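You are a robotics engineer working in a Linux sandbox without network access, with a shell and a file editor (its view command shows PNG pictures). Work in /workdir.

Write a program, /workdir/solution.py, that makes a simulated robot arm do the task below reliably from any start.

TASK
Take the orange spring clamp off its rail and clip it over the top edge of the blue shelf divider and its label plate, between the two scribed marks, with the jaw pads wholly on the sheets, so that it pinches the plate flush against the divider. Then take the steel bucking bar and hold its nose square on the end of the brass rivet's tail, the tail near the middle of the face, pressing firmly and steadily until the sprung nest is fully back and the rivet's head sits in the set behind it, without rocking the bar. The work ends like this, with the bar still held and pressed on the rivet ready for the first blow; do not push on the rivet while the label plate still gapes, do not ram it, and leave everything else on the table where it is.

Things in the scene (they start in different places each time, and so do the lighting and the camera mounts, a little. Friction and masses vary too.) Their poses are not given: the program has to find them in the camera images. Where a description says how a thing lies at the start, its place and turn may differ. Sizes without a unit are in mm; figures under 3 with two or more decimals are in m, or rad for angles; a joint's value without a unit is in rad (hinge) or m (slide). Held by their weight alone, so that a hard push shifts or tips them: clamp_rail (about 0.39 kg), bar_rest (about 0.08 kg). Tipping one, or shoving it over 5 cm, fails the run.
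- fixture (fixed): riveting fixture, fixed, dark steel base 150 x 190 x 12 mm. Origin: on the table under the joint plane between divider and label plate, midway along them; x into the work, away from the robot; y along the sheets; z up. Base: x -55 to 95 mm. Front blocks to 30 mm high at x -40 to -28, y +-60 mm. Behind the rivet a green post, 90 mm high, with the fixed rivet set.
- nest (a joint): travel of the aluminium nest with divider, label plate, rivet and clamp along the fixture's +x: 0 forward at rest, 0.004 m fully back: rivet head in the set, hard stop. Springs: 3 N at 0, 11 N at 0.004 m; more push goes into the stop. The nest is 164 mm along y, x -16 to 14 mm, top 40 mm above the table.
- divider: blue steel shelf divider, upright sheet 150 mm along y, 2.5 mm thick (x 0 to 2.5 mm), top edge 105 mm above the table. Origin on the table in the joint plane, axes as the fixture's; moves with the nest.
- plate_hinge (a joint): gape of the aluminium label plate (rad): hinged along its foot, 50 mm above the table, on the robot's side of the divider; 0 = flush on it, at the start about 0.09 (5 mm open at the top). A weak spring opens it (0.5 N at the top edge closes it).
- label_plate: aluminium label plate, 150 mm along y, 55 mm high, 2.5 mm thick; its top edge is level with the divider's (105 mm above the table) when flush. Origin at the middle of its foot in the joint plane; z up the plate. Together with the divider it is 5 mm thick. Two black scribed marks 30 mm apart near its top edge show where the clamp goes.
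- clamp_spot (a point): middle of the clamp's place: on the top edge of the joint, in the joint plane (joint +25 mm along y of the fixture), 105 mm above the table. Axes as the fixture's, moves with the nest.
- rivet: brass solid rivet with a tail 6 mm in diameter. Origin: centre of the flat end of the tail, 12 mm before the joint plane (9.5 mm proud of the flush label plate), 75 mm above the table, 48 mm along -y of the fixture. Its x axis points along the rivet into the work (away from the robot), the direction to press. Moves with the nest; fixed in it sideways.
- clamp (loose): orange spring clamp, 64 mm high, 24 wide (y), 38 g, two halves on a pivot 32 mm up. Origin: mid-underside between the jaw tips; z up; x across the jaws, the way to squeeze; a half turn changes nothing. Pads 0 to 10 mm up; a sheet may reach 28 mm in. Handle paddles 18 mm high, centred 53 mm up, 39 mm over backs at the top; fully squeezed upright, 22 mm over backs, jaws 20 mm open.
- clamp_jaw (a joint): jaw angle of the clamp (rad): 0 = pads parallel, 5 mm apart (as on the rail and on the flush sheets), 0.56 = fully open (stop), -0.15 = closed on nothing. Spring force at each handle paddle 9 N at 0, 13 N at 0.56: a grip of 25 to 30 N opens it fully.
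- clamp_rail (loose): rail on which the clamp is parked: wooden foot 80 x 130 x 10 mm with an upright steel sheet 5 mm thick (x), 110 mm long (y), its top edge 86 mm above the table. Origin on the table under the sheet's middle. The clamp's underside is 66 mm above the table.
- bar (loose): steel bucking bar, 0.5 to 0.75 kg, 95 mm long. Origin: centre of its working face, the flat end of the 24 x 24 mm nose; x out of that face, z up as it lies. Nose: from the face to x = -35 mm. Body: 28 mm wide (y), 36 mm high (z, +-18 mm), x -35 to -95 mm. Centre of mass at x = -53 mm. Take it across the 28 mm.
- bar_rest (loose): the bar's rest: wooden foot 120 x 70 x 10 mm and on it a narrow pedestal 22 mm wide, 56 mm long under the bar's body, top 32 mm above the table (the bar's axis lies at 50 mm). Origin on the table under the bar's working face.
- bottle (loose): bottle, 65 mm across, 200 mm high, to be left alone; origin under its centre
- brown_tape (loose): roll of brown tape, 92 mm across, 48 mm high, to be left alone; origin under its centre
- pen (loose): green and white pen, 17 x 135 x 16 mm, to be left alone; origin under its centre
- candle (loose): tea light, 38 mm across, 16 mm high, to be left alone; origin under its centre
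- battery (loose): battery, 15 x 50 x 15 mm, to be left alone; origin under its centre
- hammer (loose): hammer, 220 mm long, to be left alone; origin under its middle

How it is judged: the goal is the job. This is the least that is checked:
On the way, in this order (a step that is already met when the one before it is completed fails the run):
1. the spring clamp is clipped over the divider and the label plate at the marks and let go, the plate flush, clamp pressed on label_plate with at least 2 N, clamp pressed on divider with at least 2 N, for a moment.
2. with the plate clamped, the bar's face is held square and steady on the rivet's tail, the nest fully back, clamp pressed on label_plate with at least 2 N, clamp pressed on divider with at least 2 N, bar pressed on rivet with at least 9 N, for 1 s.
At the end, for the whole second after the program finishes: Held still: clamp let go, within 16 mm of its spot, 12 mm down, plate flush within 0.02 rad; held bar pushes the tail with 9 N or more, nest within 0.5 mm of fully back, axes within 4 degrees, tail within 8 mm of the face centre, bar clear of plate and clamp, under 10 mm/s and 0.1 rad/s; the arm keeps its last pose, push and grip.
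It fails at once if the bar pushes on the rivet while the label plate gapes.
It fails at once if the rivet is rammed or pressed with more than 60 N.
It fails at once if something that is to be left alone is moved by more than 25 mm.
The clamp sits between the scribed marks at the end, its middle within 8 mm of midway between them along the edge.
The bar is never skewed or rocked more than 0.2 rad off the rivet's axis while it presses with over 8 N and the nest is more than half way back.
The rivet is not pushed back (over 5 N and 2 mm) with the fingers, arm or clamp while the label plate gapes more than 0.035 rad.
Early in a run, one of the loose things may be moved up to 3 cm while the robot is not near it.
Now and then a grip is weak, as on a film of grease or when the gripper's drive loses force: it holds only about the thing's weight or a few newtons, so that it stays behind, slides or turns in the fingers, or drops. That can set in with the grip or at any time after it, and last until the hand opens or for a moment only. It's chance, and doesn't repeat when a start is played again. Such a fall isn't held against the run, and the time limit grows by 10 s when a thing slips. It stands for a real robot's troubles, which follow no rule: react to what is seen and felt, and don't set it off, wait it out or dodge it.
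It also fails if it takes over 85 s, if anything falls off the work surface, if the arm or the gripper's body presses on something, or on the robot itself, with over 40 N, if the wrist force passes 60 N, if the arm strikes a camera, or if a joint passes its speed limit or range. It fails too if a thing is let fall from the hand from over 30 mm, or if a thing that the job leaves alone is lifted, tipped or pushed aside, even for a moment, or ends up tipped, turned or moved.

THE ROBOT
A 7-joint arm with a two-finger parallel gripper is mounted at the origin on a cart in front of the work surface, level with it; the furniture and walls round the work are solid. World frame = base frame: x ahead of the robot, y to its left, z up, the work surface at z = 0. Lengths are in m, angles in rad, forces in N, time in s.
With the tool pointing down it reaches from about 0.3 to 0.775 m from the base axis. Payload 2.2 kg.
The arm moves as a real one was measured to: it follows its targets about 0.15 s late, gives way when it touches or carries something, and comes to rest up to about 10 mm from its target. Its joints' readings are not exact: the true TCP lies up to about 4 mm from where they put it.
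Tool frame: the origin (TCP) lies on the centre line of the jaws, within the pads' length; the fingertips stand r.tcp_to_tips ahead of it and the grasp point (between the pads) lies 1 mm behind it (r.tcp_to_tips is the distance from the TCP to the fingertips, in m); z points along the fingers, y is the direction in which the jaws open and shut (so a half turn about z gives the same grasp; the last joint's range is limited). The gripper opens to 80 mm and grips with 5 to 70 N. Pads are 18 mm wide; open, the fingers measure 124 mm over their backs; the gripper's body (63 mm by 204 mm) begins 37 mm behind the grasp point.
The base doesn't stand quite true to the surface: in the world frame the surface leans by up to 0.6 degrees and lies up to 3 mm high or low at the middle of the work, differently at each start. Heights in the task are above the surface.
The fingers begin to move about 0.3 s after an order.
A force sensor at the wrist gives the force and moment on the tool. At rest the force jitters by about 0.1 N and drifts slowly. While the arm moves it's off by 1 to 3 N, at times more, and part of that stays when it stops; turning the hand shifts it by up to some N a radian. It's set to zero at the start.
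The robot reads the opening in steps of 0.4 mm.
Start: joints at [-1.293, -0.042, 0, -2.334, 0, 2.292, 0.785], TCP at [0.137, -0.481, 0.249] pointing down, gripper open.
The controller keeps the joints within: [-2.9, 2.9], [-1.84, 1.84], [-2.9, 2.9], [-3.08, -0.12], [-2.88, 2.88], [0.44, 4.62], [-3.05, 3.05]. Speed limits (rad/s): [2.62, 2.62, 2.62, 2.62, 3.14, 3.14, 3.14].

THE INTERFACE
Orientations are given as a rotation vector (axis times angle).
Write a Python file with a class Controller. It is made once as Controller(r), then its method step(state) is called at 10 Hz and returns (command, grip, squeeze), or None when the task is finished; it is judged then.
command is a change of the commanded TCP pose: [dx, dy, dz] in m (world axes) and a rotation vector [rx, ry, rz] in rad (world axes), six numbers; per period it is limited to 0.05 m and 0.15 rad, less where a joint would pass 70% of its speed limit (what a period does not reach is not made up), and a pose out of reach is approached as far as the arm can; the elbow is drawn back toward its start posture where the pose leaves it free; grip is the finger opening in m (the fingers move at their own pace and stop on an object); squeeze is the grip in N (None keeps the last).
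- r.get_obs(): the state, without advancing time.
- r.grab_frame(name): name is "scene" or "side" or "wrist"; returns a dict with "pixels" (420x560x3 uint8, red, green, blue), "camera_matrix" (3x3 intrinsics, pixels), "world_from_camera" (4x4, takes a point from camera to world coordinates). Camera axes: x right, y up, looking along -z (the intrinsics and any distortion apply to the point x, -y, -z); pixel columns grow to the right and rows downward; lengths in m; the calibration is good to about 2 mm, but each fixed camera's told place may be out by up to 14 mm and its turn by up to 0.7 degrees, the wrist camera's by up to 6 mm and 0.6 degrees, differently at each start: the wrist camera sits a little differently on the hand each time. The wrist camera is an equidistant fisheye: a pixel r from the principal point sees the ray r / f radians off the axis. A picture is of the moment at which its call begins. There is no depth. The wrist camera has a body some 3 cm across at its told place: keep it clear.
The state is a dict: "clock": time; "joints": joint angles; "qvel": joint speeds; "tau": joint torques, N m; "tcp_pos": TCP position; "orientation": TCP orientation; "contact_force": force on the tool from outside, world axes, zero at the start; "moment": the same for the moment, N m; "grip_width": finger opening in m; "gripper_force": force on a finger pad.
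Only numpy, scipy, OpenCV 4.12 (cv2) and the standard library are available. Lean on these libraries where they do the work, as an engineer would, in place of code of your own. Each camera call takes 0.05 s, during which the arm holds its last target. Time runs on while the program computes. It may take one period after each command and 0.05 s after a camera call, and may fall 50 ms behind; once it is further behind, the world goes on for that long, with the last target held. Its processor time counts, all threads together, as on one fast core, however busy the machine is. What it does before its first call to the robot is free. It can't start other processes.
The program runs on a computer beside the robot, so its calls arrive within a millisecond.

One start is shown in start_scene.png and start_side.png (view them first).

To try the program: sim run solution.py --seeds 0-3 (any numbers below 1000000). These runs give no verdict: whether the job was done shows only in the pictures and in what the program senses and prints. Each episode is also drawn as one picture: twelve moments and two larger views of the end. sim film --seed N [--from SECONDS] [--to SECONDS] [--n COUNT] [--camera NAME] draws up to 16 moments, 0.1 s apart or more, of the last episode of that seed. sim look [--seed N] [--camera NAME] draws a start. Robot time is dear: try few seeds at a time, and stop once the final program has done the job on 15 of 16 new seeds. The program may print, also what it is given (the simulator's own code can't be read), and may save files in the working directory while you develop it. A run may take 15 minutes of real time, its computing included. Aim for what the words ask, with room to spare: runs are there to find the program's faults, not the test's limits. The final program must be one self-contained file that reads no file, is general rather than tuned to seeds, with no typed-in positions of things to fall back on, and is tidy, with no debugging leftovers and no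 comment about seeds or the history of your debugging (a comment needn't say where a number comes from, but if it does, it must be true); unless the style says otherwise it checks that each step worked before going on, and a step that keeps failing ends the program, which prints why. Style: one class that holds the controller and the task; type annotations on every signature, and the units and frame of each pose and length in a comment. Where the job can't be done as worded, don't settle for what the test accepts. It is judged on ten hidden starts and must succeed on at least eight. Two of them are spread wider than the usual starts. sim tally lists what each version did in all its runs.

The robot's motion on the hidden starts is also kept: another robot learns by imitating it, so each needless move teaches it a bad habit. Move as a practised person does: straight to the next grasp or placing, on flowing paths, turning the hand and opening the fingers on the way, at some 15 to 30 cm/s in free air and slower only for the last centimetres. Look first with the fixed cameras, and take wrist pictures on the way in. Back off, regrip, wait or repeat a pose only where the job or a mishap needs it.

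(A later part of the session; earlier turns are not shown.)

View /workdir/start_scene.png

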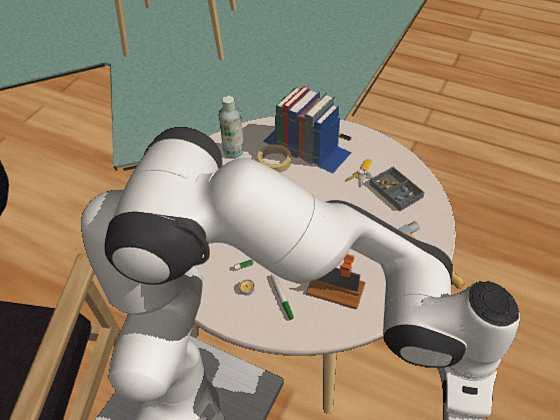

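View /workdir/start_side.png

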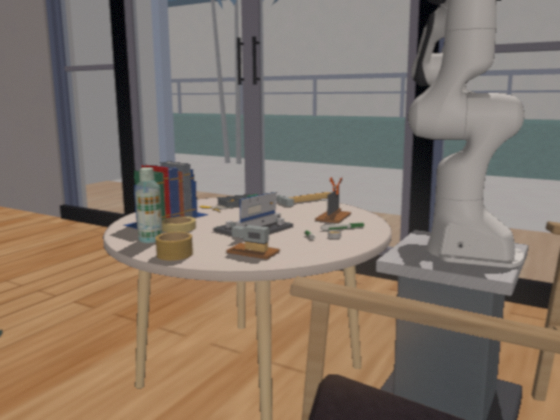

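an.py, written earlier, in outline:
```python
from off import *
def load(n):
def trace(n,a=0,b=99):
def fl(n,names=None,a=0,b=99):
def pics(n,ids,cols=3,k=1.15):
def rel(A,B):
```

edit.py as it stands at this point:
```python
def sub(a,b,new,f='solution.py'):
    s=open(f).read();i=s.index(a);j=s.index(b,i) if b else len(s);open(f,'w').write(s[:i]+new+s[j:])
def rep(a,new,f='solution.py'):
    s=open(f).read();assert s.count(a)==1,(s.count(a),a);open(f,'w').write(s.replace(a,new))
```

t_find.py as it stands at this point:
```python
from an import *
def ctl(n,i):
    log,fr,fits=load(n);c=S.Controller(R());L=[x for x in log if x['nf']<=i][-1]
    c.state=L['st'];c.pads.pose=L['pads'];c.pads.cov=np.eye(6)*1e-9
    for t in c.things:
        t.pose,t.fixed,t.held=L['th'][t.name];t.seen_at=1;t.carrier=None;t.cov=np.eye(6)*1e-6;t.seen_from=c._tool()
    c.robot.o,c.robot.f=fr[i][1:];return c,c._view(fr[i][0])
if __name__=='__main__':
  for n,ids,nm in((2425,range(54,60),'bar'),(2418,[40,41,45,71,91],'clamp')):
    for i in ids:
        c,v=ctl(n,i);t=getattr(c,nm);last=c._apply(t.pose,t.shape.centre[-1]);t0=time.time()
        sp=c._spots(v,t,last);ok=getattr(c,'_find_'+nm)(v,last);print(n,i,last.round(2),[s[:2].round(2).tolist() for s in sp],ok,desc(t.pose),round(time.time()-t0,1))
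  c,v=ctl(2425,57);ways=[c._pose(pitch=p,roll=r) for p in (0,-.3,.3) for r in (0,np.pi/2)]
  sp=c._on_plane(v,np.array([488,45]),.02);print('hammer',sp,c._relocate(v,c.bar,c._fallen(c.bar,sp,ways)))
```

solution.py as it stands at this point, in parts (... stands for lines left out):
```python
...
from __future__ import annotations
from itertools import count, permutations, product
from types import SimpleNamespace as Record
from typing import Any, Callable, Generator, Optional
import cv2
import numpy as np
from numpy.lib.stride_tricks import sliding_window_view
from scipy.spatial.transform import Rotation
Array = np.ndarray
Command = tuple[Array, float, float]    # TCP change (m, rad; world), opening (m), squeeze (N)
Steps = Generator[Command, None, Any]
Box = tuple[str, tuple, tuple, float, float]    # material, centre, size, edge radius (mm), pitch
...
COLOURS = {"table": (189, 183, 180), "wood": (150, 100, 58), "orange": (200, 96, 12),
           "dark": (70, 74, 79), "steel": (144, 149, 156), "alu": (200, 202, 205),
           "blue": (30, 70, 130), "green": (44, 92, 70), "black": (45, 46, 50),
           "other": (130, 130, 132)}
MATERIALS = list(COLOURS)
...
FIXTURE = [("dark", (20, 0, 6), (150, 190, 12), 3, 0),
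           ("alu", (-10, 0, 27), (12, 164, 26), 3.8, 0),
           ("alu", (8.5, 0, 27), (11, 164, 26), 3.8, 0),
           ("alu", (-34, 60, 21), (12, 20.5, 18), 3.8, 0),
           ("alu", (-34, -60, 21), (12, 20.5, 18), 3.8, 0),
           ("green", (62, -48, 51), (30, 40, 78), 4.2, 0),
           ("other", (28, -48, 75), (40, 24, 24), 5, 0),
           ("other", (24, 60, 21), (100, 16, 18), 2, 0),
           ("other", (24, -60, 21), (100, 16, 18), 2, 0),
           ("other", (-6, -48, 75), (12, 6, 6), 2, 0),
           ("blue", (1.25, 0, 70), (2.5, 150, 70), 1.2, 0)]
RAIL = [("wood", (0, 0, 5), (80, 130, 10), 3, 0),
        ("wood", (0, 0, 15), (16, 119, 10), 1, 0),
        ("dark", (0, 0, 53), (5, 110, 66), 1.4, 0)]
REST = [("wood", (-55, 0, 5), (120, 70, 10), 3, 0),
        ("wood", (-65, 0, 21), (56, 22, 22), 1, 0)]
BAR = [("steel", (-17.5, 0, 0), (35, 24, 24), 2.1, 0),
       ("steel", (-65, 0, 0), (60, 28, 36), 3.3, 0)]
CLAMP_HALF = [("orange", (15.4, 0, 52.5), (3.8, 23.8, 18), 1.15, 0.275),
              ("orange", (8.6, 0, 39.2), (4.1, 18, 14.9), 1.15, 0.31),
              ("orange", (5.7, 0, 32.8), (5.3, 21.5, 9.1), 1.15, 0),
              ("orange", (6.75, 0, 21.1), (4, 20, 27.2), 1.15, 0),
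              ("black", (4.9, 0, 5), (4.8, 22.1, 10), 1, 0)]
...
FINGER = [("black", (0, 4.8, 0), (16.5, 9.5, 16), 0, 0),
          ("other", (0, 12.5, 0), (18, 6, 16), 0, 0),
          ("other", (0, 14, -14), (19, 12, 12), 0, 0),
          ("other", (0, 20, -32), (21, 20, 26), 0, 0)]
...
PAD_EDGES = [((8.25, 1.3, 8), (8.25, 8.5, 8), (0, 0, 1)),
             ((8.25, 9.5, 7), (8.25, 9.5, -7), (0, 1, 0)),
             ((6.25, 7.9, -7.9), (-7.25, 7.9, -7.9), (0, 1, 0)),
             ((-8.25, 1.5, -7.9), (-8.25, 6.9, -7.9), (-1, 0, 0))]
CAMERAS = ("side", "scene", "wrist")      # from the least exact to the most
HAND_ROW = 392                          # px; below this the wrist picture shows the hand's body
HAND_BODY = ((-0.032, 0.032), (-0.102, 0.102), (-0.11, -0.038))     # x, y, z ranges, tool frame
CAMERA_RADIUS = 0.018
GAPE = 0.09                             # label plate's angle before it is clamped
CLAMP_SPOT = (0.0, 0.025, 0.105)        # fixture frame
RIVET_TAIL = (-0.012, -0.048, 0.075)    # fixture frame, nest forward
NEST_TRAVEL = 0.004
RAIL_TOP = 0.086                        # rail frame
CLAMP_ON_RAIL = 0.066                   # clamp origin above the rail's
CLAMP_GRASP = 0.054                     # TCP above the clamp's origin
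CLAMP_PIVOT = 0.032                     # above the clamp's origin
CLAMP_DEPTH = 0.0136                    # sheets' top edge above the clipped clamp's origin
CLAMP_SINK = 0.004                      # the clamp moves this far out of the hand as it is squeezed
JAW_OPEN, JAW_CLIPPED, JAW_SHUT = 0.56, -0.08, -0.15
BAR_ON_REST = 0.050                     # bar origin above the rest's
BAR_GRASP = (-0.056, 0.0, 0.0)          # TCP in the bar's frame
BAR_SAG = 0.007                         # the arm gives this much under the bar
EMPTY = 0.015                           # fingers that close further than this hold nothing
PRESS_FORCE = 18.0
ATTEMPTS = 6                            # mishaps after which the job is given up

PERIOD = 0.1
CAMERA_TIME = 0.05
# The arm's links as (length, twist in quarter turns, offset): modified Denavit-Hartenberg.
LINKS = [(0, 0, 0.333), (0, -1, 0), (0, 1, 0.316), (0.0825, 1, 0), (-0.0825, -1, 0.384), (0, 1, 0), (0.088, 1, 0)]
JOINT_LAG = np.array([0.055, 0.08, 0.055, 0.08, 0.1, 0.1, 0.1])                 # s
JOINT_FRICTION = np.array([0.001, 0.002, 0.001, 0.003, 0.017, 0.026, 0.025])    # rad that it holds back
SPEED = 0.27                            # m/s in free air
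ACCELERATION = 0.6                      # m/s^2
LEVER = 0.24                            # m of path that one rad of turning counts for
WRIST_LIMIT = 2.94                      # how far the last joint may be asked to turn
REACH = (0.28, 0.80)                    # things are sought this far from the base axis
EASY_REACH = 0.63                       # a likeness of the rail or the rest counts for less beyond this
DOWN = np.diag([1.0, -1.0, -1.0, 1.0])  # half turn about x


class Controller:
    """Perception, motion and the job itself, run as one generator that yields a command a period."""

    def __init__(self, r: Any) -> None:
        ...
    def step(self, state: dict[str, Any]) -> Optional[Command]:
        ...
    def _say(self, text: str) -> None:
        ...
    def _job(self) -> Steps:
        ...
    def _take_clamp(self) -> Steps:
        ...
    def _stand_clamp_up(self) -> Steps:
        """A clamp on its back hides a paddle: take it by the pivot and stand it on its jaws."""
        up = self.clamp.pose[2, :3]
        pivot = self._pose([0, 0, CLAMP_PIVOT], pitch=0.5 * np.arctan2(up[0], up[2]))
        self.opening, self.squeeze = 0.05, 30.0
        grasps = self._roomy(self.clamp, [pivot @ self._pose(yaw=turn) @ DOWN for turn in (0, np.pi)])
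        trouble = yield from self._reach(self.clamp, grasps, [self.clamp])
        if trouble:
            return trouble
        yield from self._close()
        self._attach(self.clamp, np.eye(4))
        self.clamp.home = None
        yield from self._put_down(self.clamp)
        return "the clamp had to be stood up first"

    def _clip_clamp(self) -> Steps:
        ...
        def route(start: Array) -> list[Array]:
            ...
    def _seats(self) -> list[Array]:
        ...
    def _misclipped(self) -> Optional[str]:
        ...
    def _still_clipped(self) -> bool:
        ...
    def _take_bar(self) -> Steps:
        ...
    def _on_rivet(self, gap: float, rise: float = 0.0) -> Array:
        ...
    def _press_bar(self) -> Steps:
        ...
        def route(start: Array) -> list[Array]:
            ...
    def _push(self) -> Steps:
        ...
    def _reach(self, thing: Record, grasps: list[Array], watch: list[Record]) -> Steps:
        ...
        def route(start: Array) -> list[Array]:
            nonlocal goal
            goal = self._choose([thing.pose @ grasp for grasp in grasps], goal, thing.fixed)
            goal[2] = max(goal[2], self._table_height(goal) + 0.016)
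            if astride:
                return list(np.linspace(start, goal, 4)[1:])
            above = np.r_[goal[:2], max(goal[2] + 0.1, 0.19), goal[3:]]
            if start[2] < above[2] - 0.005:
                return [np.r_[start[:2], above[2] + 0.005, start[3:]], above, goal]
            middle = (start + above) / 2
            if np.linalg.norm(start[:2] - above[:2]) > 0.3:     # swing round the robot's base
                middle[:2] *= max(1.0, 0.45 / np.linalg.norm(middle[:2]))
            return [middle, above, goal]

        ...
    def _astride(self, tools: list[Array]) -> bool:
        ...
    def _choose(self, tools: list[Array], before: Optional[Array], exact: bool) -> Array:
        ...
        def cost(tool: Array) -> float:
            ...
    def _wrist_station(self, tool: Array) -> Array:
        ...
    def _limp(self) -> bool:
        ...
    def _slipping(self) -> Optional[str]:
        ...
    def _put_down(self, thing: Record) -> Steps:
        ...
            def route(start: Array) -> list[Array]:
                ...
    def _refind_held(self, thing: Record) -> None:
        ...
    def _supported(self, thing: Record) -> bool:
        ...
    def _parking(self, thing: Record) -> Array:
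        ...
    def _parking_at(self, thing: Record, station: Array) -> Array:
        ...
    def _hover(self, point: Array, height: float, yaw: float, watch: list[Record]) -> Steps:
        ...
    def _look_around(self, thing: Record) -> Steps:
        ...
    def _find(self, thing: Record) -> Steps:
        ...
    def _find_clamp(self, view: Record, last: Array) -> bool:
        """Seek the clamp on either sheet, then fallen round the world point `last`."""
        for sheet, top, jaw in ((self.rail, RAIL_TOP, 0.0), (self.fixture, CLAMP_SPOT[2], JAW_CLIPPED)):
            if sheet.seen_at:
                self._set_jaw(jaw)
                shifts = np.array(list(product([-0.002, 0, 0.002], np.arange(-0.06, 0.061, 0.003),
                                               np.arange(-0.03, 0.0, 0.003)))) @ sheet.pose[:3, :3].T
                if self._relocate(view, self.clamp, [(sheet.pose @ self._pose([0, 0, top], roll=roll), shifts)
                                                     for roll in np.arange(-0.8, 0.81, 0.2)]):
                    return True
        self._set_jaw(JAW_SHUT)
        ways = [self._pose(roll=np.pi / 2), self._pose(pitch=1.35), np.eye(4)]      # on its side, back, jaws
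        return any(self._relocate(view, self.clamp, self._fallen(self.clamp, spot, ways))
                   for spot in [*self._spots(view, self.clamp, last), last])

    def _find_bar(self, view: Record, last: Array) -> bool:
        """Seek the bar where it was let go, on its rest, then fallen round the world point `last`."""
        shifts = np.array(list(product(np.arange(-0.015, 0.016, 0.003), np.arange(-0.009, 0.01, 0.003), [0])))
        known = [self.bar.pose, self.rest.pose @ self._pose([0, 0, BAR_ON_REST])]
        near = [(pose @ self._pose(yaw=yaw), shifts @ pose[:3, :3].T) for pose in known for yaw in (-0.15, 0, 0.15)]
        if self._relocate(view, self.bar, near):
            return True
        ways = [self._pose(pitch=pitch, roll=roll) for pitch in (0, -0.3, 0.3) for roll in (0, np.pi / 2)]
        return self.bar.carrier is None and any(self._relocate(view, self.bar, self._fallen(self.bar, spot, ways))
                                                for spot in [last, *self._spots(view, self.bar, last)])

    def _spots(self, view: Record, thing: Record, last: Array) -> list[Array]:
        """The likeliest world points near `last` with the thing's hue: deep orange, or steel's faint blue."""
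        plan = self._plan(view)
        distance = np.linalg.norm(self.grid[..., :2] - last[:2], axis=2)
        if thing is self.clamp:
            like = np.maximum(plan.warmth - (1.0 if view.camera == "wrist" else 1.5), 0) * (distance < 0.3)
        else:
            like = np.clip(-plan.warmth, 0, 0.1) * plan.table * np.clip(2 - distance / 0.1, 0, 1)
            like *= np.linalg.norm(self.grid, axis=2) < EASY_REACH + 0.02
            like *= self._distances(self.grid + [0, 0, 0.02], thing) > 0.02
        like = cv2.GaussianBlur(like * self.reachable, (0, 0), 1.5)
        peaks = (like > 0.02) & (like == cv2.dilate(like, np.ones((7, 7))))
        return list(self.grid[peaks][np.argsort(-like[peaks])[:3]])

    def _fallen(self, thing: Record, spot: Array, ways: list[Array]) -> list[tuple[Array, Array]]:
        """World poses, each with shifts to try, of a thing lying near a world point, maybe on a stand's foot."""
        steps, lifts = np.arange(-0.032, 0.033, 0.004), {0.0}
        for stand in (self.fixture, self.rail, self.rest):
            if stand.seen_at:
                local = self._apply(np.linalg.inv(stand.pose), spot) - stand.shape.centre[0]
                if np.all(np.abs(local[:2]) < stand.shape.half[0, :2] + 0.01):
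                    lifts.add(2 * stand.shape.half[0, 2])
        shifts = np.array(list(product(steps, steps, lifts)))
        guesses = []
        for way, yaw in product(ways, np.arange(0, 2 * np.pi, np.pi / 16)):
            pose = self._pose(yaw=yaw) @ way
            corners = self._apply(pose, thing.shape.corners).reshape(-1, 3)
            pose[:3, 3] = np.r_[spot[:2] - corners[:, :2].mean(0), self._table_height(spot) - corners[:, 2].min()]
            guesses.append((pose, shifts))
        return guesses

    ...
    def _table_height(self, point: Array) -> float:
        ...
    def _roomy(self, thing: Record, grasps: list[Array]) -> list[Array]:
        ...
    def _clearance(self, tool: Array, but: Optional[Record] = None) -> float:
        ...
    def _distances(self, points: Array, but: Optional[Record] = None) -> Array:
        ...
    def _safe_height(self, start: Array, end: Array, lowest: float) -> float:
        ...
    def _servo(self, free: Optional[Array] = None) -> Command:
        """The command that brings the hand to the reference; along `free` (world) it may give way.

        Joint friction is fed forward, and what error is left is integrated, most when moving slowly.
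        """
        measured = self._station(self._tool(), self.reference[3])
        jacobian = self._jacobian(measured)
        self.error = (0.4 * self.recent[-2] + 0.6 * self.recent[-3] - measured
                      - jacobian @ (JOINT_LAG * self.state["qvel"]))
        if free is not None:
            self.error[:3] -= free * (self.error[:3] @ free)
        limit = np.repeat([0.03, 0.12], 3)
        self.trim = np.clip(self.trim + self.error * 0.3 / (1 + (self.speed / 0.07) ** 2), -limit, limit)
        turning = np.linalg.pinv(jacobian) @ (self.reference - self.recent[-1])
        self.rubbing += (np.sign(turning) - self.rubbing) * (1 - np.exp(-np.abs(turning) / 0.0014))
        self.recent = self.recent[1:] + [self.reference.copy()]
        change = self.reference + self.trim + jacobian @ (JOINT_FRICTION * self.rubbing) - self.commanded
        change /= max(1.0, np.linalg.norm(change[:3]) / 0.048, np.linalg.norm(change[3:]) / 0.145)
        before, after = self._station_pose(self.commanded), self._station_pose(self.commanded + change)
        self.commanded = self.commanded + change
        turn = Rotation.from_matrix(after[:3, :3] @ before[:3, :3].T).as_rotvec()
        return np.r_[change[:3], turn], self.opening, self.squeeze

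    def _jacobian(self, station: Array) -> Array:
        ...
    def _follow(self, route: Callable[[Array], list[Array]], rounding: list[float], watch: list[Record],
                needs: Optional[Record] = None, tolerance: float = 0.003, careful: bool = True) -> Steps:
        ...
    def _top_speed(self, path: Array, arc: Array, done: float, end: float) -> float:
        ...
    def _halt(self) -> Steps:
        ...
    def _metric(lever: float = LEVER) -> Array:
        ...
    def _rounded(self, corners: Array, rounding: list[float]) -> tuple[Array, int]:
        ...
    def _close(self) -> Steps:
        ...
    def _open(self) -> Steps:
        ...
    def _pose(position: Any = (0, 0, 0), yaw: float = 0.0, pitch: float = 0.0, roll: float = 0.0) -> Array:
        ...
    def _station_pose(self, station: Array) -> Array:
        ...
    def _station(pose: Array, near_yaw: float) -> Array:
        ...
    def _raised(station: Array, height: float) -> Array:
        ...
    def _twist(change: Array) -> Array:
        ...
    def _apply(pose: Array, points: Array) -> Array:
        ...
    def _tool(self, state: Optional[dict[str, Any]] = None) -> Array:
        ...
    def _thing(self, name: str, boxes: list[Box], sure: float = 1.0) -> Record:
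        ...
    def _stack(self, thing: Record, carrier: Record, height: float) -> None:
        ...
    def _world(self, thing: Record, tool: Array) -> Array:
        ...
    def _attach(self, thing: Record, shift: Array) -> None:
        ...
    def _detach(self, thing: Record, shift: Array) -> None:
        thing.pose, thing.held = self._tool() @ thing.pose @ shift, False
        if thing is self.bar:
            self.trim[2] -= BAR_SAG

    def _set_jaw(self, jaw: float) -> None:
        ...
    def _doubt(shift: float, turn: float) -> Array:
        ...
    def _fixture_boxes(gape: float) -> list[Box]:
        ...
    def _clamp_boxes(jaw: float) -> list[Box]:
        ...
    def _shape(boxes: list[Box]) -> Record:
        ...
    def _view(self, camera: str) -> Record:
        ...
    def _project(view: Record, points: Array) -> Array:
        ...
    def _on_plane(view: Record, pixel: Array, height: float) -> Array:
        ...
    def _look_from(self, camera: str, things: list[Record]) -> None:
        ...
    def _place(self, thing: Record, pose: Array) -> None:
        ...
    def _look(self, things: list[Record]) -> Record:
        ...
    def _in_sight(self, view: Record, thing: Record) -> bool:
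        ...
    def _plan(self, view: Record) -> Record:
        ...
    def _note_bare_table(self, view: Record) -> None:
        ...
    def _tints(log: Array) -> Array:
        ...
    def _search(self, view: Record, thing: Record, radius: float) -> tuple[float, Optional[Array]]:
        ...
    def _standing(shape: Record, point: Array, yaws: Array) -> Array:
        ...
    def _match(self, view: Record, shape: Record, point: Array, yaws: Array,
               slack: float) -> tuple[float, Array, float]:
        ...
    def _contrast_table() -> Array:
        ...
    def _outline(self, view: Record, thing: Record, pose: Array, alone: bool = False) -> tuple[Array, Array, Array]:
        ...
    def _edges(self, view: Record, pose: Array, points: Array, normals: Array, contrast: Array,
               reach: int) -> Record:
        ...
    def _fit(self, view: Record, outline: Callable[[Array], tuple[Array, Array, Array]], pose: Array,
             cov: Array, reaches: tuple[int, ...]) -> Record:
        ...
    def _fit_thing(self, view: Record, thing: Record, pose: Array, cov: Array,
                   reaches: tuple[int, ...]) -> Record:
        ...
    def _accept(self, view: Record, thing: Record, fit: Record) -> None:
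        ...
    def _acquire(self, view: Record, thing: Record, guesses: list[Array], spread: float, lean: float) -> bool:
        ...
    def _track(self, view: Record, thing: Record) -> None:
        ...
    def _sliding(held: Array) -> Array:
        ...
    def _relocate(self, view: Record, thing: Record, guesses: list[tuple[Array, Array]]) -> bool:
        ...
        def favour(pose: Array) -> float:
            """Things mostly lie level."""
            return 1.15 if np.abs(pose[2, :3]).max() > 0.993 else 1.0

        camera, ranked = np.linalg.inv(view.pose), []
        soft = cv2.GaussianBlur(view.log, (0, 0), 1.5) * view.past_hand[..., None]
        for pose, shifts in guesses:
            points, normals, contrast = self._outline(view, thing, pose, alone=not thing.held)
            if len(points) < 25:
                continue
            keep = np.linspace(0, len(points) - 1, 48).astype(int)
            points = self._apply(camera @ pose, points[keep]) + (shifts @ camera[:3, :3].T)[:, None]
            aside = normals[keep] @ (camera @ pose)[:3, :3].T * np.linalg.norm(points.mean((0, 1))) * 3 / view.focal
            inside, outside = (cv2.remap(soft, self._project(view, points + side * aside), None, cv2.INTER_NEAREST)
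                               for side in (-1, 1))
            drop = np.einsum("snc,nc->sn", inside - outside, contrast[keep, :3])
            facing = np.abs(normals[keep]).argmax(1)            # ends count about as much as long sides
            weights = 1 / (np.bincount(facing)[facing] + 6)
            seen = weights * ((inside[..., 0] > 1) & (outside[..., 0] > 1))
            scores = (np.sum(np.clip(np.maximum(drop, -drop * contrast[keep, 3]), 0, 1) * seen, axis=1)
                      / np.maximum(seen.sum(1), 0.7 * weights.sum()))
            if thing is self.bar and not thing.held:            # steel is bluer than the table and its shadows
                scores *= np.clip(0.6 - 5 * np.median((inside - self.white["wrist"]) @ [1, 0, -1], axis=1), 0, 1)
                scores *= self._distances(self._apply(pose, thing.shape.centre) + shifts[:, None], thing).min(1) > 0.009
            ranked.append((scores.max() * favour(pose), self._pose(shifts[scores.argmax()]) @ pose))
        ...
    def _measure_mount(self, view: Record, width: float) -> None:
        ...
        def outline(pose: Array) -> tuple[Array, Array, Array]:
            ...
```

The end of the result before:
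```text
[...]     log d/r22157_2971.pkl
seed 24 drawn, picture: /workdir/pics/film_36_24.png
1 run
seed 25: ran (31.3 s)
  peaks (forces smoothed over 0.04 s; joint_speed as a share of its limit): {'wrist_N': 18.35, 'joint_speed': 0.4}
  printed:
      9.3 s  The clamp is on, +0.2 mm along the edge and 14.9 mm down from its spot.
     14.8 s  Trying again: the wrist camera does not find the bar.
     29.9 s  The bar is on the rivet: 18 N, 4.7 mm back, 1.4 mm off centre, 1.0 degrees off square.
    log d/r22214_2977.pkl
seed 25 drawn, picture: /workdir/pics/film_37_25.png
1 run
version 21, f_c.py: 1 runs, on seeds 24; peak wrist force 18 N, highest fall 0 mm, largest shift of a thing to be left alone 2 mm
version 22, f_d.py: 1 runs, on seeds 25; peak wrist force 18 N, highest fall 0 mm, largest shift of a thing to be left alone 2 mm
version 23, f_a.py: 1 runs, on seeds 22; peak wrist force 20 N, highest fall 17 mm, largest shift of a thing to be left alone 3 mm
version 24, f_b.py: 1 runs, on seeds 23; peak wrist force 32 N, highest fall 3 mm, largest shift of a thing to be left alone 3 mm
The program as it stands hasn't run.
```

```bash
cd /workdir && export OMP_NUM_THREADS=1; python -c "
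from an import *
trace(2978,22,24);trace(2978,32,40.5); print(); trace(2972,15,22); fl(2972,['clamp'],13.5,20.5)
" | cut -c1-170 | awk 'NR%3==0'; python -c "
from an import *
def ids(n,ts):
    log,fr,fits=load(n);T=np.array([f[1]['clock'] if f[0]=='wrist' else -9 for f in fr]);return [int(abs(T-t).argmin()) for t in ts]
pics(2972,ids(2972,[13,15,16.5,17.5,18.5,19.3,21,28,29.7]),3,1.0)"
```

View /workdir/m.png

```text
22.32 f65  cpu   4 [ 463.8 -105.5   71.6] ref [ 463.8 -104.4   88.8] 0.07 err [ 0.3  1.1 -0.7  8.4 -1.3  2.4] F [ 0.4 -0.3  0.5] w57.8 g0
22.62 f65  cpu   1 [ 463.3 -105.3   81. ] ref [ 463.8 -104.4  145.3] 0.07 err [-0.1  1.1  3.6 -8.4 -8.6  0.3] F [-0.2  0.6 -1.2] w64.3 g0
22.92 f65  cpu   4 [ 466.7 -105.9  145.4] ref [ 462.4 -104.7  175.8] 0.07 err [ -0.    0.9  -7.6 -20.   -7.9   0.9] F [ 0.4 -0.5  2.1] w69.9 g0
23.22 f65  cpu   4 [ 461.4 -104.8  168.1] ref [ 457.9 -105.6  188.8] 0.07 err [  1.5  -0.2   7.8 -22.2  -7.2   1.5] F [ 0.2 -0.1  0.2] w69.9 g0
23.52 f66  cpu3375 [ 458.9 -105.9  180.3] ref [ 454.1 -106.4  196. ] 0.07 err [ -0.8   0.4   5.6 -15.4  -0.7   3.1] F [-0.1 -0.5 -0.2] w69.9 g0
32.34 f72  cpu   5 [ 471.9 -183.8  220.7] ref [ 468.4 -120.9  205.9] 0.2 err [-16.  -18.5   6.2  12.6  22.9   0.4] F [ 1.4 -1.4 -0.7] w57.1 g0
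32.69 f74  cpu  53 [483.9 -99.5 197.2] ref [477.6 -56.4 151.1] 0.27 err [-16.2 -20.    8.3  15.9  37.   -3.5] F [ 1.8 -2.3  0.8] w55.9 g0
33.09 f75  cpu   8 [475.1 -54.1 137.7] ref [479.2 -53.1  67.9] 0.27 err [ 0.1 -0.4 18.5  7.2 10.9 -7.5] F [ 1.1 -0.8  0. ] w55.9 g0
33.44 f77  cpu  60 [477.5 -55.9  62.7] ref [478.3 -53.1  29. ] 0.27 err [-2.2  3.1  5.9  6.2  5.1 -0.9] F [ 0.3 -0.4 -0.7] w55.9 g0
33.84 f78  cpu   7 [480.4 -52.9  39.2] ref [478.3 -53.1  17.9] 0.27 err [-1.9 -0.7 -9.   0.4  3.3 -6.3] F [ 0.6 -0.3  0.9] w55.9 g0
34.19 f79  cpu   4 [477.5 -52.8  24.5] ref [477.6 -53.4  16.7] 0.27 err [ 1.3  0.1 -4.1 -0.2 -2.1 -3.3] F [1.  0.2 0.1] w55.9 g0
34.49 f79  cpu   0 [477.7 -53.4  19.1] ref [477.6 -53.4  16.7] 0.27 err [-0.4 -0.  -1.9 -2.3 -0.6 -0.8] F [ 0.7 -0.2 -0.2] w55.9 g0
34.79 f79  cpu   2 [477.7 -53.5  17.5] ref [477.6 -53.4  16.7] 0.27 err [-0.2  0.  -0.4 -3.2 -0.5  0.7] F [ 0.8 -0.4 -0.2] w55.9 g0
35.09 f79  cpu   0 [477.6 -53.4  16.7] ref [477.6 -53.4  16.7] 0.27 err [-0.2 -0.1 -0.1 -0.7 -0.1  0.6] F [ 0.6 -0.4  0.3] w30.2 g0
35.55 f81  cpu  44 [477.7 -53.4  16.7] ref [473.9 -45.2  41.8] 0.27 err [-0.1 -0.1  0.   0.3 -0.5  0.7] F [-1.3 -0.1  1.6] w27.6 g69
35.95 f82  cpu   6 [475.2 -42.8  30.7] ref [450.8   6.   43.3] 0.26 err [-2.4 -3.6  5.6 41.7  7.1 -4.9] F [ 0.9 -2.1 -6. ] w27.6 g69
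36.30 f84  cpu  50 [448.5  16.2  34.2] ref [440.6  28.8  32. ] 0.26 err [  3.9  -8.2   9.1  25.5 -13.5 -10. ] F [ 0.8  0.3 -5.8] w27.6 g69
36.70 f85  cpu   4 [442.4  22.2  33. ] ref [440.2  29.7  27.9] 0.26 err [-2.7  6.8 -1.9 17.8 -0.8  6.6] F [ 0.6 -0.7 -7.1] w27.6 g69
37.05 f87  cpu  46 [442.2  26.3  32.7] ref [440.   30.   18.1] 0.26 err [-1.8  2.5 -4.6  9.6 -1.9  3. ] F [ 1.1 -0.4 -6. ] w27.6 g69
37.45 f88  cpu   1 [436.9  31.1  18.9] ref [440.  30.  13.] 0.26 err [  3.2  -1.9   0.9 -24.7  -1.    3.3] F [ 1.2 -0.2 -7.4] w27.6 g69
37.75 f88  cpu   0 [440.7  30.6  16.9] ref [440.  30.  13.] 0.26 err [ -0.9  -0.4  -3.4 -21.1   5.1   4.5] F [ 0.6  0.1 -5.7] w27.6 g69
38.05 f88  cpu   3 [440.8  30.5  16.5] ref [440.  30.  13.] 0.26 err [ -0.8  -0.5  -3.5 -18.5   5.2   3.9] F [ 0.5 -0.1 -1.7] w27.6 g69
38.35 f88  cpu   2 [441.   30.1  16.3] ref [440.  30.  13.] 0.26 err [-1.  -0.1 -3.3 -3.5  5.   1.2] F [ 0.2 -0.1  1.6] w27.6 g69
38.65 f88  cpu   0 [440.7  29.6  15. ] ref [440.  30.  13.] 0.26 err [-0.1  0.4 -0.6  2.8  0.6 -1. ] F [ 0.7 -0.4  0.1] w34.0 g0
39.05 f91  cpu  71 [440.5  29.5  11.7] ref [443.4  30.6  14.5] 0.26 err [-0.3  0.5  1.5  9.4 -0.4 -2.9] F [ 1.2 -0.   0.5] w57.8 g0
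39.40 f93  cpu 111 [440.6  28.9   9.1] ref [441.8  30.4  13.7] 0.26 err [ 0.2  0.7  4.2 -4.4 40.7 -4.8] F [-1.1 -1.   1.5] w55.9 g1
39.85 f95  cpu  77 [441.2  29.5   8.4] ref [446.1  31.2  15.4] 0.25 err [  3.7   0.7   7.2  20.  -42.8 -14.3] F [-3.6  0.2 10.3] w55.9 g5
40.25 f96  cpu   4 [443.9  31.    8.7] ref [446.9  31.4  15.7] 0.26 err [ 0.6 -1.4  6.1  0.1  6.1 -2.9] F [ 0.5 -1.2  0. ] w55.9 g0

15.26 f45  cpu  48 [466.4 -21.6 188. ] ref [469.5 -29.  100.1] -0.17 err [  6.3  -8.6 -11.   84.6 -13.6  10.9] F [-0.9  0.8  0.8] w49.9 g0
15.66 f46  cpu   4 [460.5 -25.7 131.2] ref [469.9 -28.9  51.8] -0.17 err [  8.8  -0.5 -27.4 125.9 -72.3  48.2] F [-1.2  1.7 -1.1] w49.9 g0
16.01 f48  cpu  36 [462.5 -28.8  91.1] ref [470.  -28.8  40.2] -0.17 err [  5.8   2.1 -33.4  38.2 -41.2  47.4] F [-1.2  1.4 -0. ] w49.9 g0
16.41 f49  cpu   3 [473.2 -28.1  60.1] ref [470.  -28.7  23.8] -0.17 err [ -4.9  -2.1 -17.5  38.2 -14.6 -33.9] F [-1.9  0.8 -0.4] w49.9 g0
16.76 f50  cpu   5 [474.5 -25.   47.1] ref [470.  -28.6  18.3] -0.17 err [ -5.   -3.3 -23.6  28.1   0.8 -28.8] F [-0.5  0.8 -0.1] w49.9 g0
17.06 f50  cpu   3 [474.5 -26.5  44.9] ref [470.  -28.6  18.3] -0.17 err [ -4.2  -1.7 -26.2  23.8   3.1 -24.5] F [-1.3  0.8 -0.1] w49.9 g0
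17.36 f50  cpu   2 [471.6 -27.   42.8] ref [470.  -28.6  18.3] -0.17 err [ -1.1  -1.2 -23.9  21.8   4.6 -12.4] F [-1.3  1.5 -0. ] w49.9 g0
17.66 f50  cpu   4 [470.9 -27.6  42.1] ref [470.  -28.6  18.3] -0.17 err [ -1.   -0.8 -23.7  19.4   6.4  -8.2] F [-1.1  1.2  0.4] w49.9 g0
17.96 f50  cpu   3 [470.6 -27.8  41.8] ref [470.  -28.6  18.3] -0.17 err [ -0.6  -0.8 -23.4  22.9   4.6  -8.5] F [-1.4  1.1 -0.2] w43.8 g0
18.26 f50  cpu  20 [470.3 -28.2  41.5] ref [470.  -28.6  18.3] -0.17 err [ -0.2  -0.1 -23.1  32.7   1.3  -8. ] F [-1.3  1.2 -0.1] w14.4 g0
18.56 f50  cpu   1 [469.7 -28.8  41. ] ref [470.  -28.6  18.3] -0.17 err [  0.2   0.4 -22.6  35.8  -0.4  -3.5] F [-1.2  1.2 -0.1] w0.4 g0
18.86 f50  cpu   2 [469.4 -29.2  40.7] ref [470.  -28.6  18.3] -0.17 err [  0.6   0.7 -22.3  36.8  -1.5  -1.7] F [-1.   1.1  0. ] w26.1 g0
19.16 f51  cpu  65 [469.3 -29.5  40.5] ref [470.  -28.6  24.3] -0.17 err [  0.6   1.1 -22.1  37.6  -1.2   0. ] F [-1.2  1.   0.2] w55.6 g0
19.51 f51  cpu   4 [464.  -19.5  44.3] ref [470.  -28.6  78.3] -0.17 err [  6.6 -12.3 -20.8  10.6 -50.7  -8.5] F [-2.   1.7 -0.9] w57.8 g0
19.81 f51  cpu   2 [473.3 -16.5 103.9] ref [470.  -28.6 158.2] -0.17 err [ -2.2 -15.1 -36.7   0.7 -53.3 -48.5] F [-1.4  0.9 -0.7] w69.9 g0
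20.11 f51  cpu   4 [474.3 -17.7 184.3] ref [474.8 -29.8 190.2] -0.17 err [ -5.5 -17.9 -35.8  -0.4 -36.  -24.2] F [-2.4  2.4  2. ] w69.9 g0
20.41 f51  cpu   4 [472.7  -3.8 197.3] ref [484.8 -32.3 190.4] -0.17 err [ -3.9 -25.8 -11.1  -6.9  68.8  15.6] F [-1.9  1.3  1.5] w69.9 g0
20.71 f51  cpu   2 [487.5 -13.9 201.3] ref [489.3 -33.5 190.2] -0.17 err [ -0.3  -3.2  -5.9  25.8 206.8 100.7] F [-2.3  1.5 -1.3] w69.9 g0
21.01 f51  cpu   2 [484.8 -26.  197.8] ref [492.5 -34.3 190.1] -0.17 err [  6.8  -4.4  -7.7  -1.8 140.2  95.6] F [-0.5  0.5  0.4] w69.9 g0
21.31 f51  cpu   2 [484.3 -25.3 204.7] ref [494.1 -34.7 190. ] -0.17 err [ 10.1  -8.1 -14.   -8.9  77.3  59.8] F [-1.7  0.8  0.2] w69.9 g0
f38 13.51 clamp     79/81/81 0.98 [498.7 -31.4   7.9] [ 2.945  1.297 -0.036]
f41 14.26 clamp     72/73/73 0.99 [498.5 -32.2   7.6] [ 2.943  1.296 -0.037]
f44 15.01 clamp     73/77/77 0.95 [499.5 -34.    7.9] [ 2.949  1.296 -0.028]
f47 15.76 clamp     73/75/75 0.97 [500.4 -34.    8. ] [ 2.961  1.297 -0.013]
f50 16.51 clamp     44/49/68 0.90 [500.3 -33.8   8.1] [ 2.963  1.296 -0.009]
```

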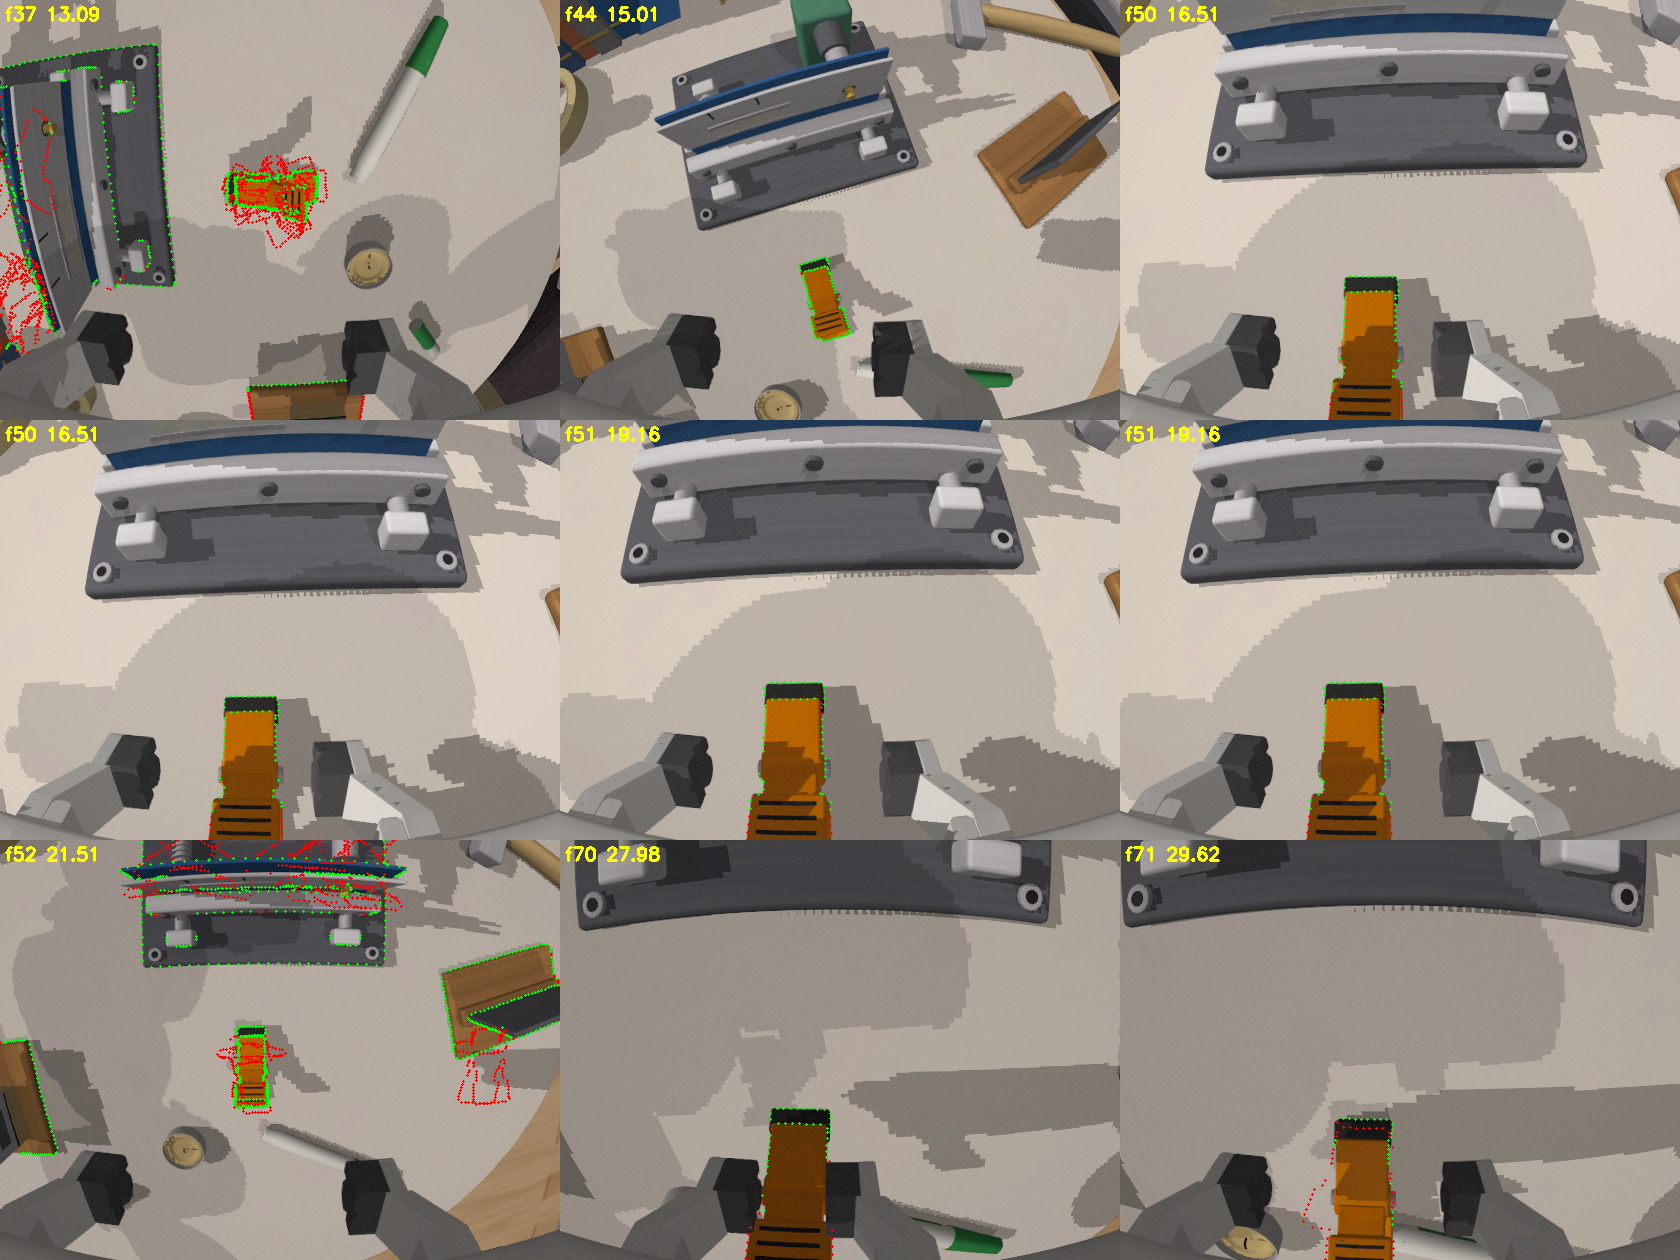

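```bash
cd /workdir && export OMP_NUM_THREADS=1; cat > e8.py <<'EOF'
from edit import *
rep('''        limit = np.repeat([0.03, 0.12], 3)
        self.trim = np.clip(self.trim + self.error * 0.3 / (1 + (self.speed / 0.07) ** 2), -limit, limit)
''','''        if self.error[:3] @ self.state["contact_force"] >= -13 * np.linalg.norm(self.error[:3]):   # not blocked
            self.trim += self.error * 0.3 / (1 + (self.speed / 0.07) ** 2)
''')
rep('''        if thing is self.bar:
            self.trim[2] -= BAR_SAG
''','')
rep('ATTEMPTS = 6 ','ATTEMPTS = 8 ')
rep('''        self._attach(self.clamp, np.eye(4))
        self.clamp.home = None
''','''        if self.state["grip_width"] < EMPTY:
            yield from self._open()
            return "the fingers missed the fallen clamp"
        self._attach(self.clamp, np.eye(4))
        self.clamp.home = None
''')
EOF
python e8.py; python - <<'EOF'
from t_find import *
log,fr,fits=load(2972)
for L in log:
    if 13.5<L['st']['clock']<45 and int(L['st']['clock']*10)%9==0: print(round(L['st']['clock'],1),L['st']['joints'].round(2),L['ref'].round(2),(L['err']*1e3).round(),L['st']['contact_force'].round(),round(L['st']['grip_width']*1e3))
log,fr,fits=load(2978)
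ids=[i for i,f in enumerate(fr) if f[0]=='wrist' and 23<f[1]['clock']<32][:3]
for i in ids: print(i,[(round(f.share,2),f.count,f.visible,f.total,desc(f.pose)) for j,n,f,t,h in fits if j==i and n=='bar' and f.share>.55])
pics(2978,ids,3,1.0)
EOF
```

View /workdir/m.png

```text
13.5 [-0.11  0.01  0.04 -2.47 -0.    2.49  2.46] [ 0.47 -0.03  0.19 -1.62 -0.05  0.  ] [ -4.  -0.   2.  -8.  -2. -16.] [-0. -1. -0.] 70
14.4 [-0.08 -0.02  0.05 -2.55 -0.45  2.63  2.21] [ 0.47 -0.03  0.19 -0.76 -0.4   0.01] [ -6.  -5.   2. -99.  30. -16.] [-0. -1. -1.] 50
16.3 [-1.07  0.48  0.85 -2.47 -2.45  2.75  3.01] [ 0.47 -0.03  0.03 -0.17 -0.65  0.  ] [ -3.   1. -21.  24. -14.  -6.] [-1.  0. -1.] 50
17.2 [-1.1   0.62  0.86 -2.45 -2.56  2.66  3.01] [ 0.47 -0.03  0.02 -0.17 -0.65  0.  ] [ -3.  -2. -25.  24.   4. -20.] [-2.  1.  0.] 50
18.1 [-1.1   0.62  0.86 -2.47 -2.56  2.64  3.01] [ 0.47 -0.03  0.02 -0.17 -0.65  0.  ] [ -1.  -1. -23.  27.   3. -10.] [-2.  1.  0.] 34
19.0 [-1.1   0.62  0.86 -2.47 -2.53  2.63  3.  ] [ 0.47 -0.03  0.02 -0.17 -0.65  0.  ] [  1.   1. -22.  37.  -2.  -1.] [-1.  1.  0.] 36
19.8 [-1.14  0.41  0.94 -2.48 -2.35  2.85  2.92] [ 0.47 -0.03  0.16 -0.17 -0.65  0.  ] [ -2. -15. -37.   1. -53. -48.] [-1.  1. -1.] 70
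20.7 [-0.79 -0.07  0.66 -2.66 -0.83  3.08  1.66] [ 0.49 -0.03  0.19 -0.17 -0.13  0.  ] [ -0.  -3.  -6.  26. 207. 101.] [-2.  2. -1.] 70
22.6 [-0.37 -0.02  0.33 -2.61 -0.01  2.92  0.93] [ 0.47 -0.03  0.17 -0.16 -0.58 -0.  ] [-21.  -8. -12.  23. 184. -62.] [-1.  2.  1.] 51
23.5 [-0.3   0.5   0.26 -2.74  0.13  3.93  0.72] [ 0.47 -0.03  0.03 -0.16 -0.65 -0.  ] [ -2.  -1.  -3.  45.  51. -93.] [-1.  1.  1.] 50
24.4 [-0.09  0.67  0.12 -2.66  0.21  4.04  0.71] [ 0.47 -0.03  0.02 -0.16 -0.65 -0.01] [ -1.  -3. -18. -32.  62.  22.] [-1.  1. -0.] 50
25.3 [-0.01  0.67  0.04 -2.66  0.19  4.04  0.79] [ 0.47 -0.03  0.02 -0.16 -0.65 -0.01] [ -2.  -2. -18.   2.  68.   3.] [-1.  1. -0.] 44
26.1 [ 0.02  0.66 -0.01 -2.67  0.16  4.04  0.83] [ 0.47 -0.03  0.06 -0.16 -0.64 -0.01] [  2.   2. -16.  11.  64.   2.] [-1.  2.  3.] 22
28.0 [ 0.46  0.36 -0.47 -2.44  0.31  2.7   0.68] [ 0.47 -0.03  0.04 -0.16  0.16 -0.01] [ -2.   2. -12.   7. 143.  24.] [-1.  1. -0.] 22
28.8 [ 0.31  0.37 -0.32 -2.45  0.32  2.75  0.66] [ 0.47 -0.03  0.04 -0.16  0.16 -0.01] [ -1.  -0.  -9.   1. 133.  -7.] [-2.  1. -0.] 22
29.8 [ 0.22  0.37 -0.25 -2.45  0.23  2.77  0.72] [ 0.47 -0.03  0.06 -0.16  0.16 -0.01] [  0.   0.  -7.   3. 131.   1.] [-1.  1.  0.] 58
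30.7 [ 0.2  -0.03 -0.27 -2.49 -0.01  2.48  0.91] [ 0.46 -0.03  0.19 -0.16  0.05 -0.  ] [ -3.   1. -19.  14. 154. -10.] [-2.  1.  0.] 70
32.4 [-0.15 -0.14  0.04 -2.86 -0.22  3.21  1.1 ] [ 0.44 -0.03  0.15 -0.19 -0.57  0.01] [  2.  -2.  -9.  16. 133. -57.] [-3.  1. -2.] 50
34.3 [-0.21  0.46  0.28 -2.78  0.39  3.85  0.59] [ 0.44 -0.03  0.03 -0.17 -0.57 -0.01] [ -1.  -0. -42.  -4.  19.  16.] [-2.  1.  0.] 50
35.2 [-0.12  0.46  0.16 -2.79  0.28  3.85  0.7 ] [ 0.44 -0.03  0.03 -0.17 -0.57 -0.01] [ -0.   0. -39.   1.  20.   0.] [-1.  1.  0.] 14
36.1 [-0.06  0.46  0.09 -2.79  0.24  3.85  0.75] [ 0.44 -0.03  0.03 -0.17 -0.57 -0.01] [ -0.   0. -38.  -0.  23.   0.] [-1.  1. -0.] 56
36.9 [ 0.07  0.01  0.07 -2.85  0.67  3.48  0.43] [ 0.44 -0.03  0.19 -0.17 -0.49 -0.01] [  7.  16. -34.  50.  -4.  13.] [0. 1. 2.] 70
37.8 [-0.93 -0.22  0.94 -2.69  0.36  2.82  0.66] [ 0.46 -0.03  0.19 -0.17 -0.03 -0.  ] [  6.  -1. -11.   8. 171.  21.] [-1.  1.  1.] 70
39.6 [ 0.03 -0.06 -0.04 -2.85  0.23  3.34  0.73] [ 0.44 -0.03  0.09 -0.18 -0.57 -0.02] [-15.  -1. -25.  23. -29. -83.] [-0.  3.  1.] 50
40.5 [ 0.19  0.29 -0.17 -2.82  0.14  3.66  0.92] [ 0.44 -0.03  0.05 -0.18 -0.56 -0.02] [ -6.  -3. -39.  71.   2. -42.] [-1.  1.  0.] 50
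41.4 [ 0.25  0.39 -0.18 -2.81  0.23  3.72  0.88] [ 0.44 -0.03  0.02 -0.18 -0.55 -0.02] [  0.  -0. -39.  39.   1.  16.] [-2.  1.  0.] 50
42.4 [ 0.21  0.42 -0.17 -2.79  0.16  3.74  0.9 ] [ 0.44 -0.03  0.02 -0.18 -0.55 -0.02] [ -1.   1. -41.  27.  -1.   0.] [-1.  1.  0.] 50
43.2 [ 0.2   0.42 -0.16 -2.79  0.16  3.74  0.91] [ 0.44 -0.03  0.02 -0.18 -0.55 -0.02] [ -1.  -0. -41.  29.  -0.  -3.] [-1.  1. -0.] 0
44.1 [ 0.2   0.42 -0.16 -2.79  0.16  3.74  0.91] [ 0.44 -0.03  0.04 -0.18 -0.55 -0.02] [ -2.  -0. -41.  30.  -0.  -3.] [-1.  1.  0.] 58
66 []
67 []
68 []
```

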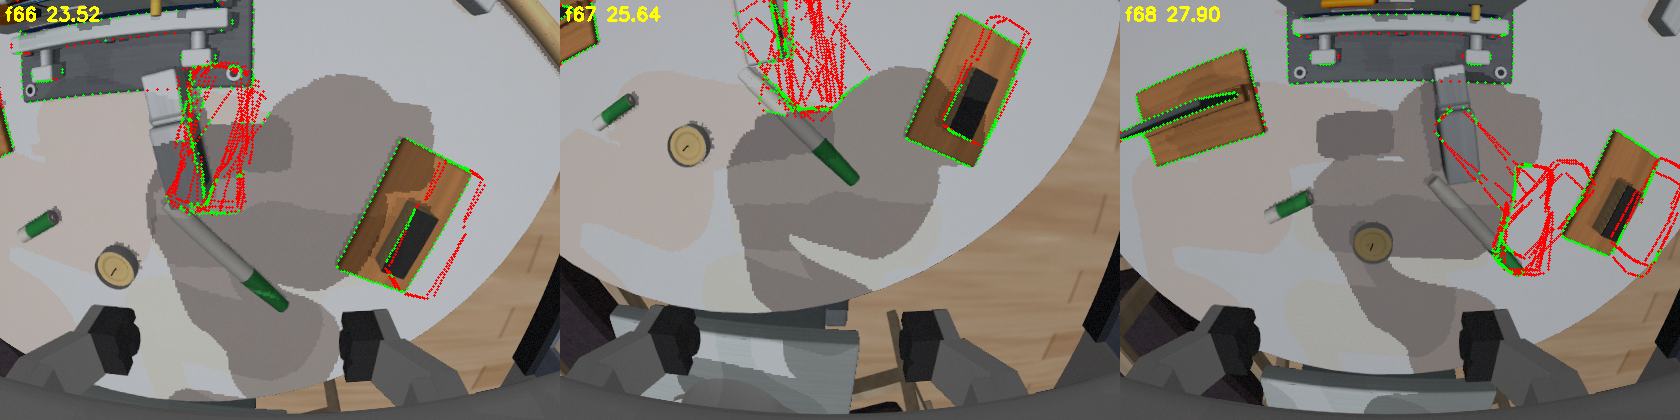

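```bash
cd /workdir && export OMP_NUM_THREADS=1; cat > e9.py <<'EOF'
from edit import *
rep('''            above = np.r_[goal[:2], max(goal[2] + 0.1, 0.19), goal[3:]]
''','''            above = np.r_[goal[:2], max(goal[2] + 0.1, 0.19), goal[3], np.clip(goal[4:], -0.15, 0.15)]
''')
sub('        return self.bar.carrier is None and any(','    def _spots','''        heading = np.arctan2(self.bar.pose[1, 0], self.bar.pose[0, 0])
        searches = [(last, 0.084, heading + np.linspace(-0.8, 0.8, 9))]
        searches += [(spot, 0.04, ALL_ROUND) for spot in [last, *self._spots(view, self.bar, last)[:2]]]
        return self.bar.carrier is None and any(
            self._relocate(view, self.bar, self._fallen(self.bar, ways, *search)) for search in searches)

''')
rep('self._fallen(self.clamp, spot, ways))','self._fallen(self.clamp, ways, spot, 0.032, ALL_ROUND))')
rep('''    def _fallen(self, thing: Record, spot: Array, ways: list[Array]) -> list[tuple[Array, Array]]:
        """World poses, each with shifts to try, of a thing lying near a world point, maybe on a stand's foot."""
        steps, lifts = np.arange(-0.032, 0.033, 0.004), {0.0}
''','''    def _fallen(self, thing: Record, ways: list[Array], spot: Array, radius: float,
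                yaws: Array) -> list[tuple[Array, Array]]:
        """World poses, each with shifts to try, of a thing lying within `radius` m of a world point."""
        steps, lifts = np.arange(-radius, radius + 0.001, 0.004), {0.0}
''')
rep('product(ways, np.arange(0, 2 * np.pi, np.pi / 16))','product(ways, yaws)')
rep('''DOWN = np.diag''','''ALL_ROUND = np.arange(0, 2 * np.pi, np.pi / 16)
DOWN = np.diag''')
rep('''            if thing is self.bar and not thing.held:            # steel is bluer than the table and its shadows
                scores *= np.clip(0.6 - 5 * np.median((inside - self.white["wrist"]) @ [1, 0, -1], axis=1), 0, 1)
                scores *= self._distances(self._apply(pose, thing.shape.centre) + shifts[:, None], thing).min(1) > 0.009
''','''            if thing is self.bar and not thing.held:            # it is grey, and not part of something else
                scores *= np.abs(np.mean((inside - self.white["wrist"]) @ [1, 0, -1], axis=1)) < 0.3
                best = np.argsort(-scores)[:100]
                free = self._distances(self._apply(pose, thing.shape.centre) + shifts[best, None], thing) > 0.009
                scores, shifts = scores[best] * free.all(1), shifts[best]
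''')
EOF
python e9.py; python - <<'EOF'
from t_find import *
for n,i in [(2425,k) for k in range(54,60)]+[(2629,65),(2620,61),(2978,66),(2978,68)]:
    c,v=ctl(n,i);t0=time.time();t=c.bar;
    if n==2620: c.bar.pose=[L for L in load(n)[0] if L['st']['clock']<21.8][-1]['th']['bar'][0];t0=time.time()
    last=c._apply(t.pose,t.shape.centre[-1]);print(n,i,last.round(3),c._find_bar(v,last),desc(t.pose),round(time.time()-t0,1))
EOF
```

```text
2425 54 [ 0.463 -0.068  0.09 ] True [ 482.717 -151.543   15.741    0.027   -0.011    1.578] 2.0
2425 55 [ 0.463 -0.068  0.09 ] True [ 484.847 -151.297   16.282    0.007    0.041    1.666] 1.8
2425 56 [ 0.463 -0.068  0.09 ] True [ 482.499 -148.946   19.108    0.037   -0.04     1.646] 2.5
2425 57 [ 0.463 -0.068  0.09 ] True [ 487.466 -151.01    17.187    0.027    0.005    1.679] 2.7
2425 58 [ 0.463 -0.068  0.09 ] True [ 485.454 -148.104   15.058   -0.008   -0.02    -0.085] 2.6
2425 59 [ 0.463 -0.068  0.09 ] True [ 481.438 -152.389   14.388    0.02    -0.009    1.553] 1.9
2629 65 [ 0.531 -0.071  0.078] True [582.692 -74.498  46.28   -0.024  -0.296  -0.02 ] 2.7
2620 61 [ 0.551 -0.055  0.08 ] False [615.787 -58.262  78.848  -0.056   0.011  -0.005] 5.4
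2978 66 [ 0.454 -0.106  0.072] True [537.216 -37.47   21.036   0.252  -0.06   -0.014] 2.3
2978 68 [ 0.454 -0.106  0.072] True [533.829 -36.68   43.568   0.284  -0.378  -0.016] 2.3
```

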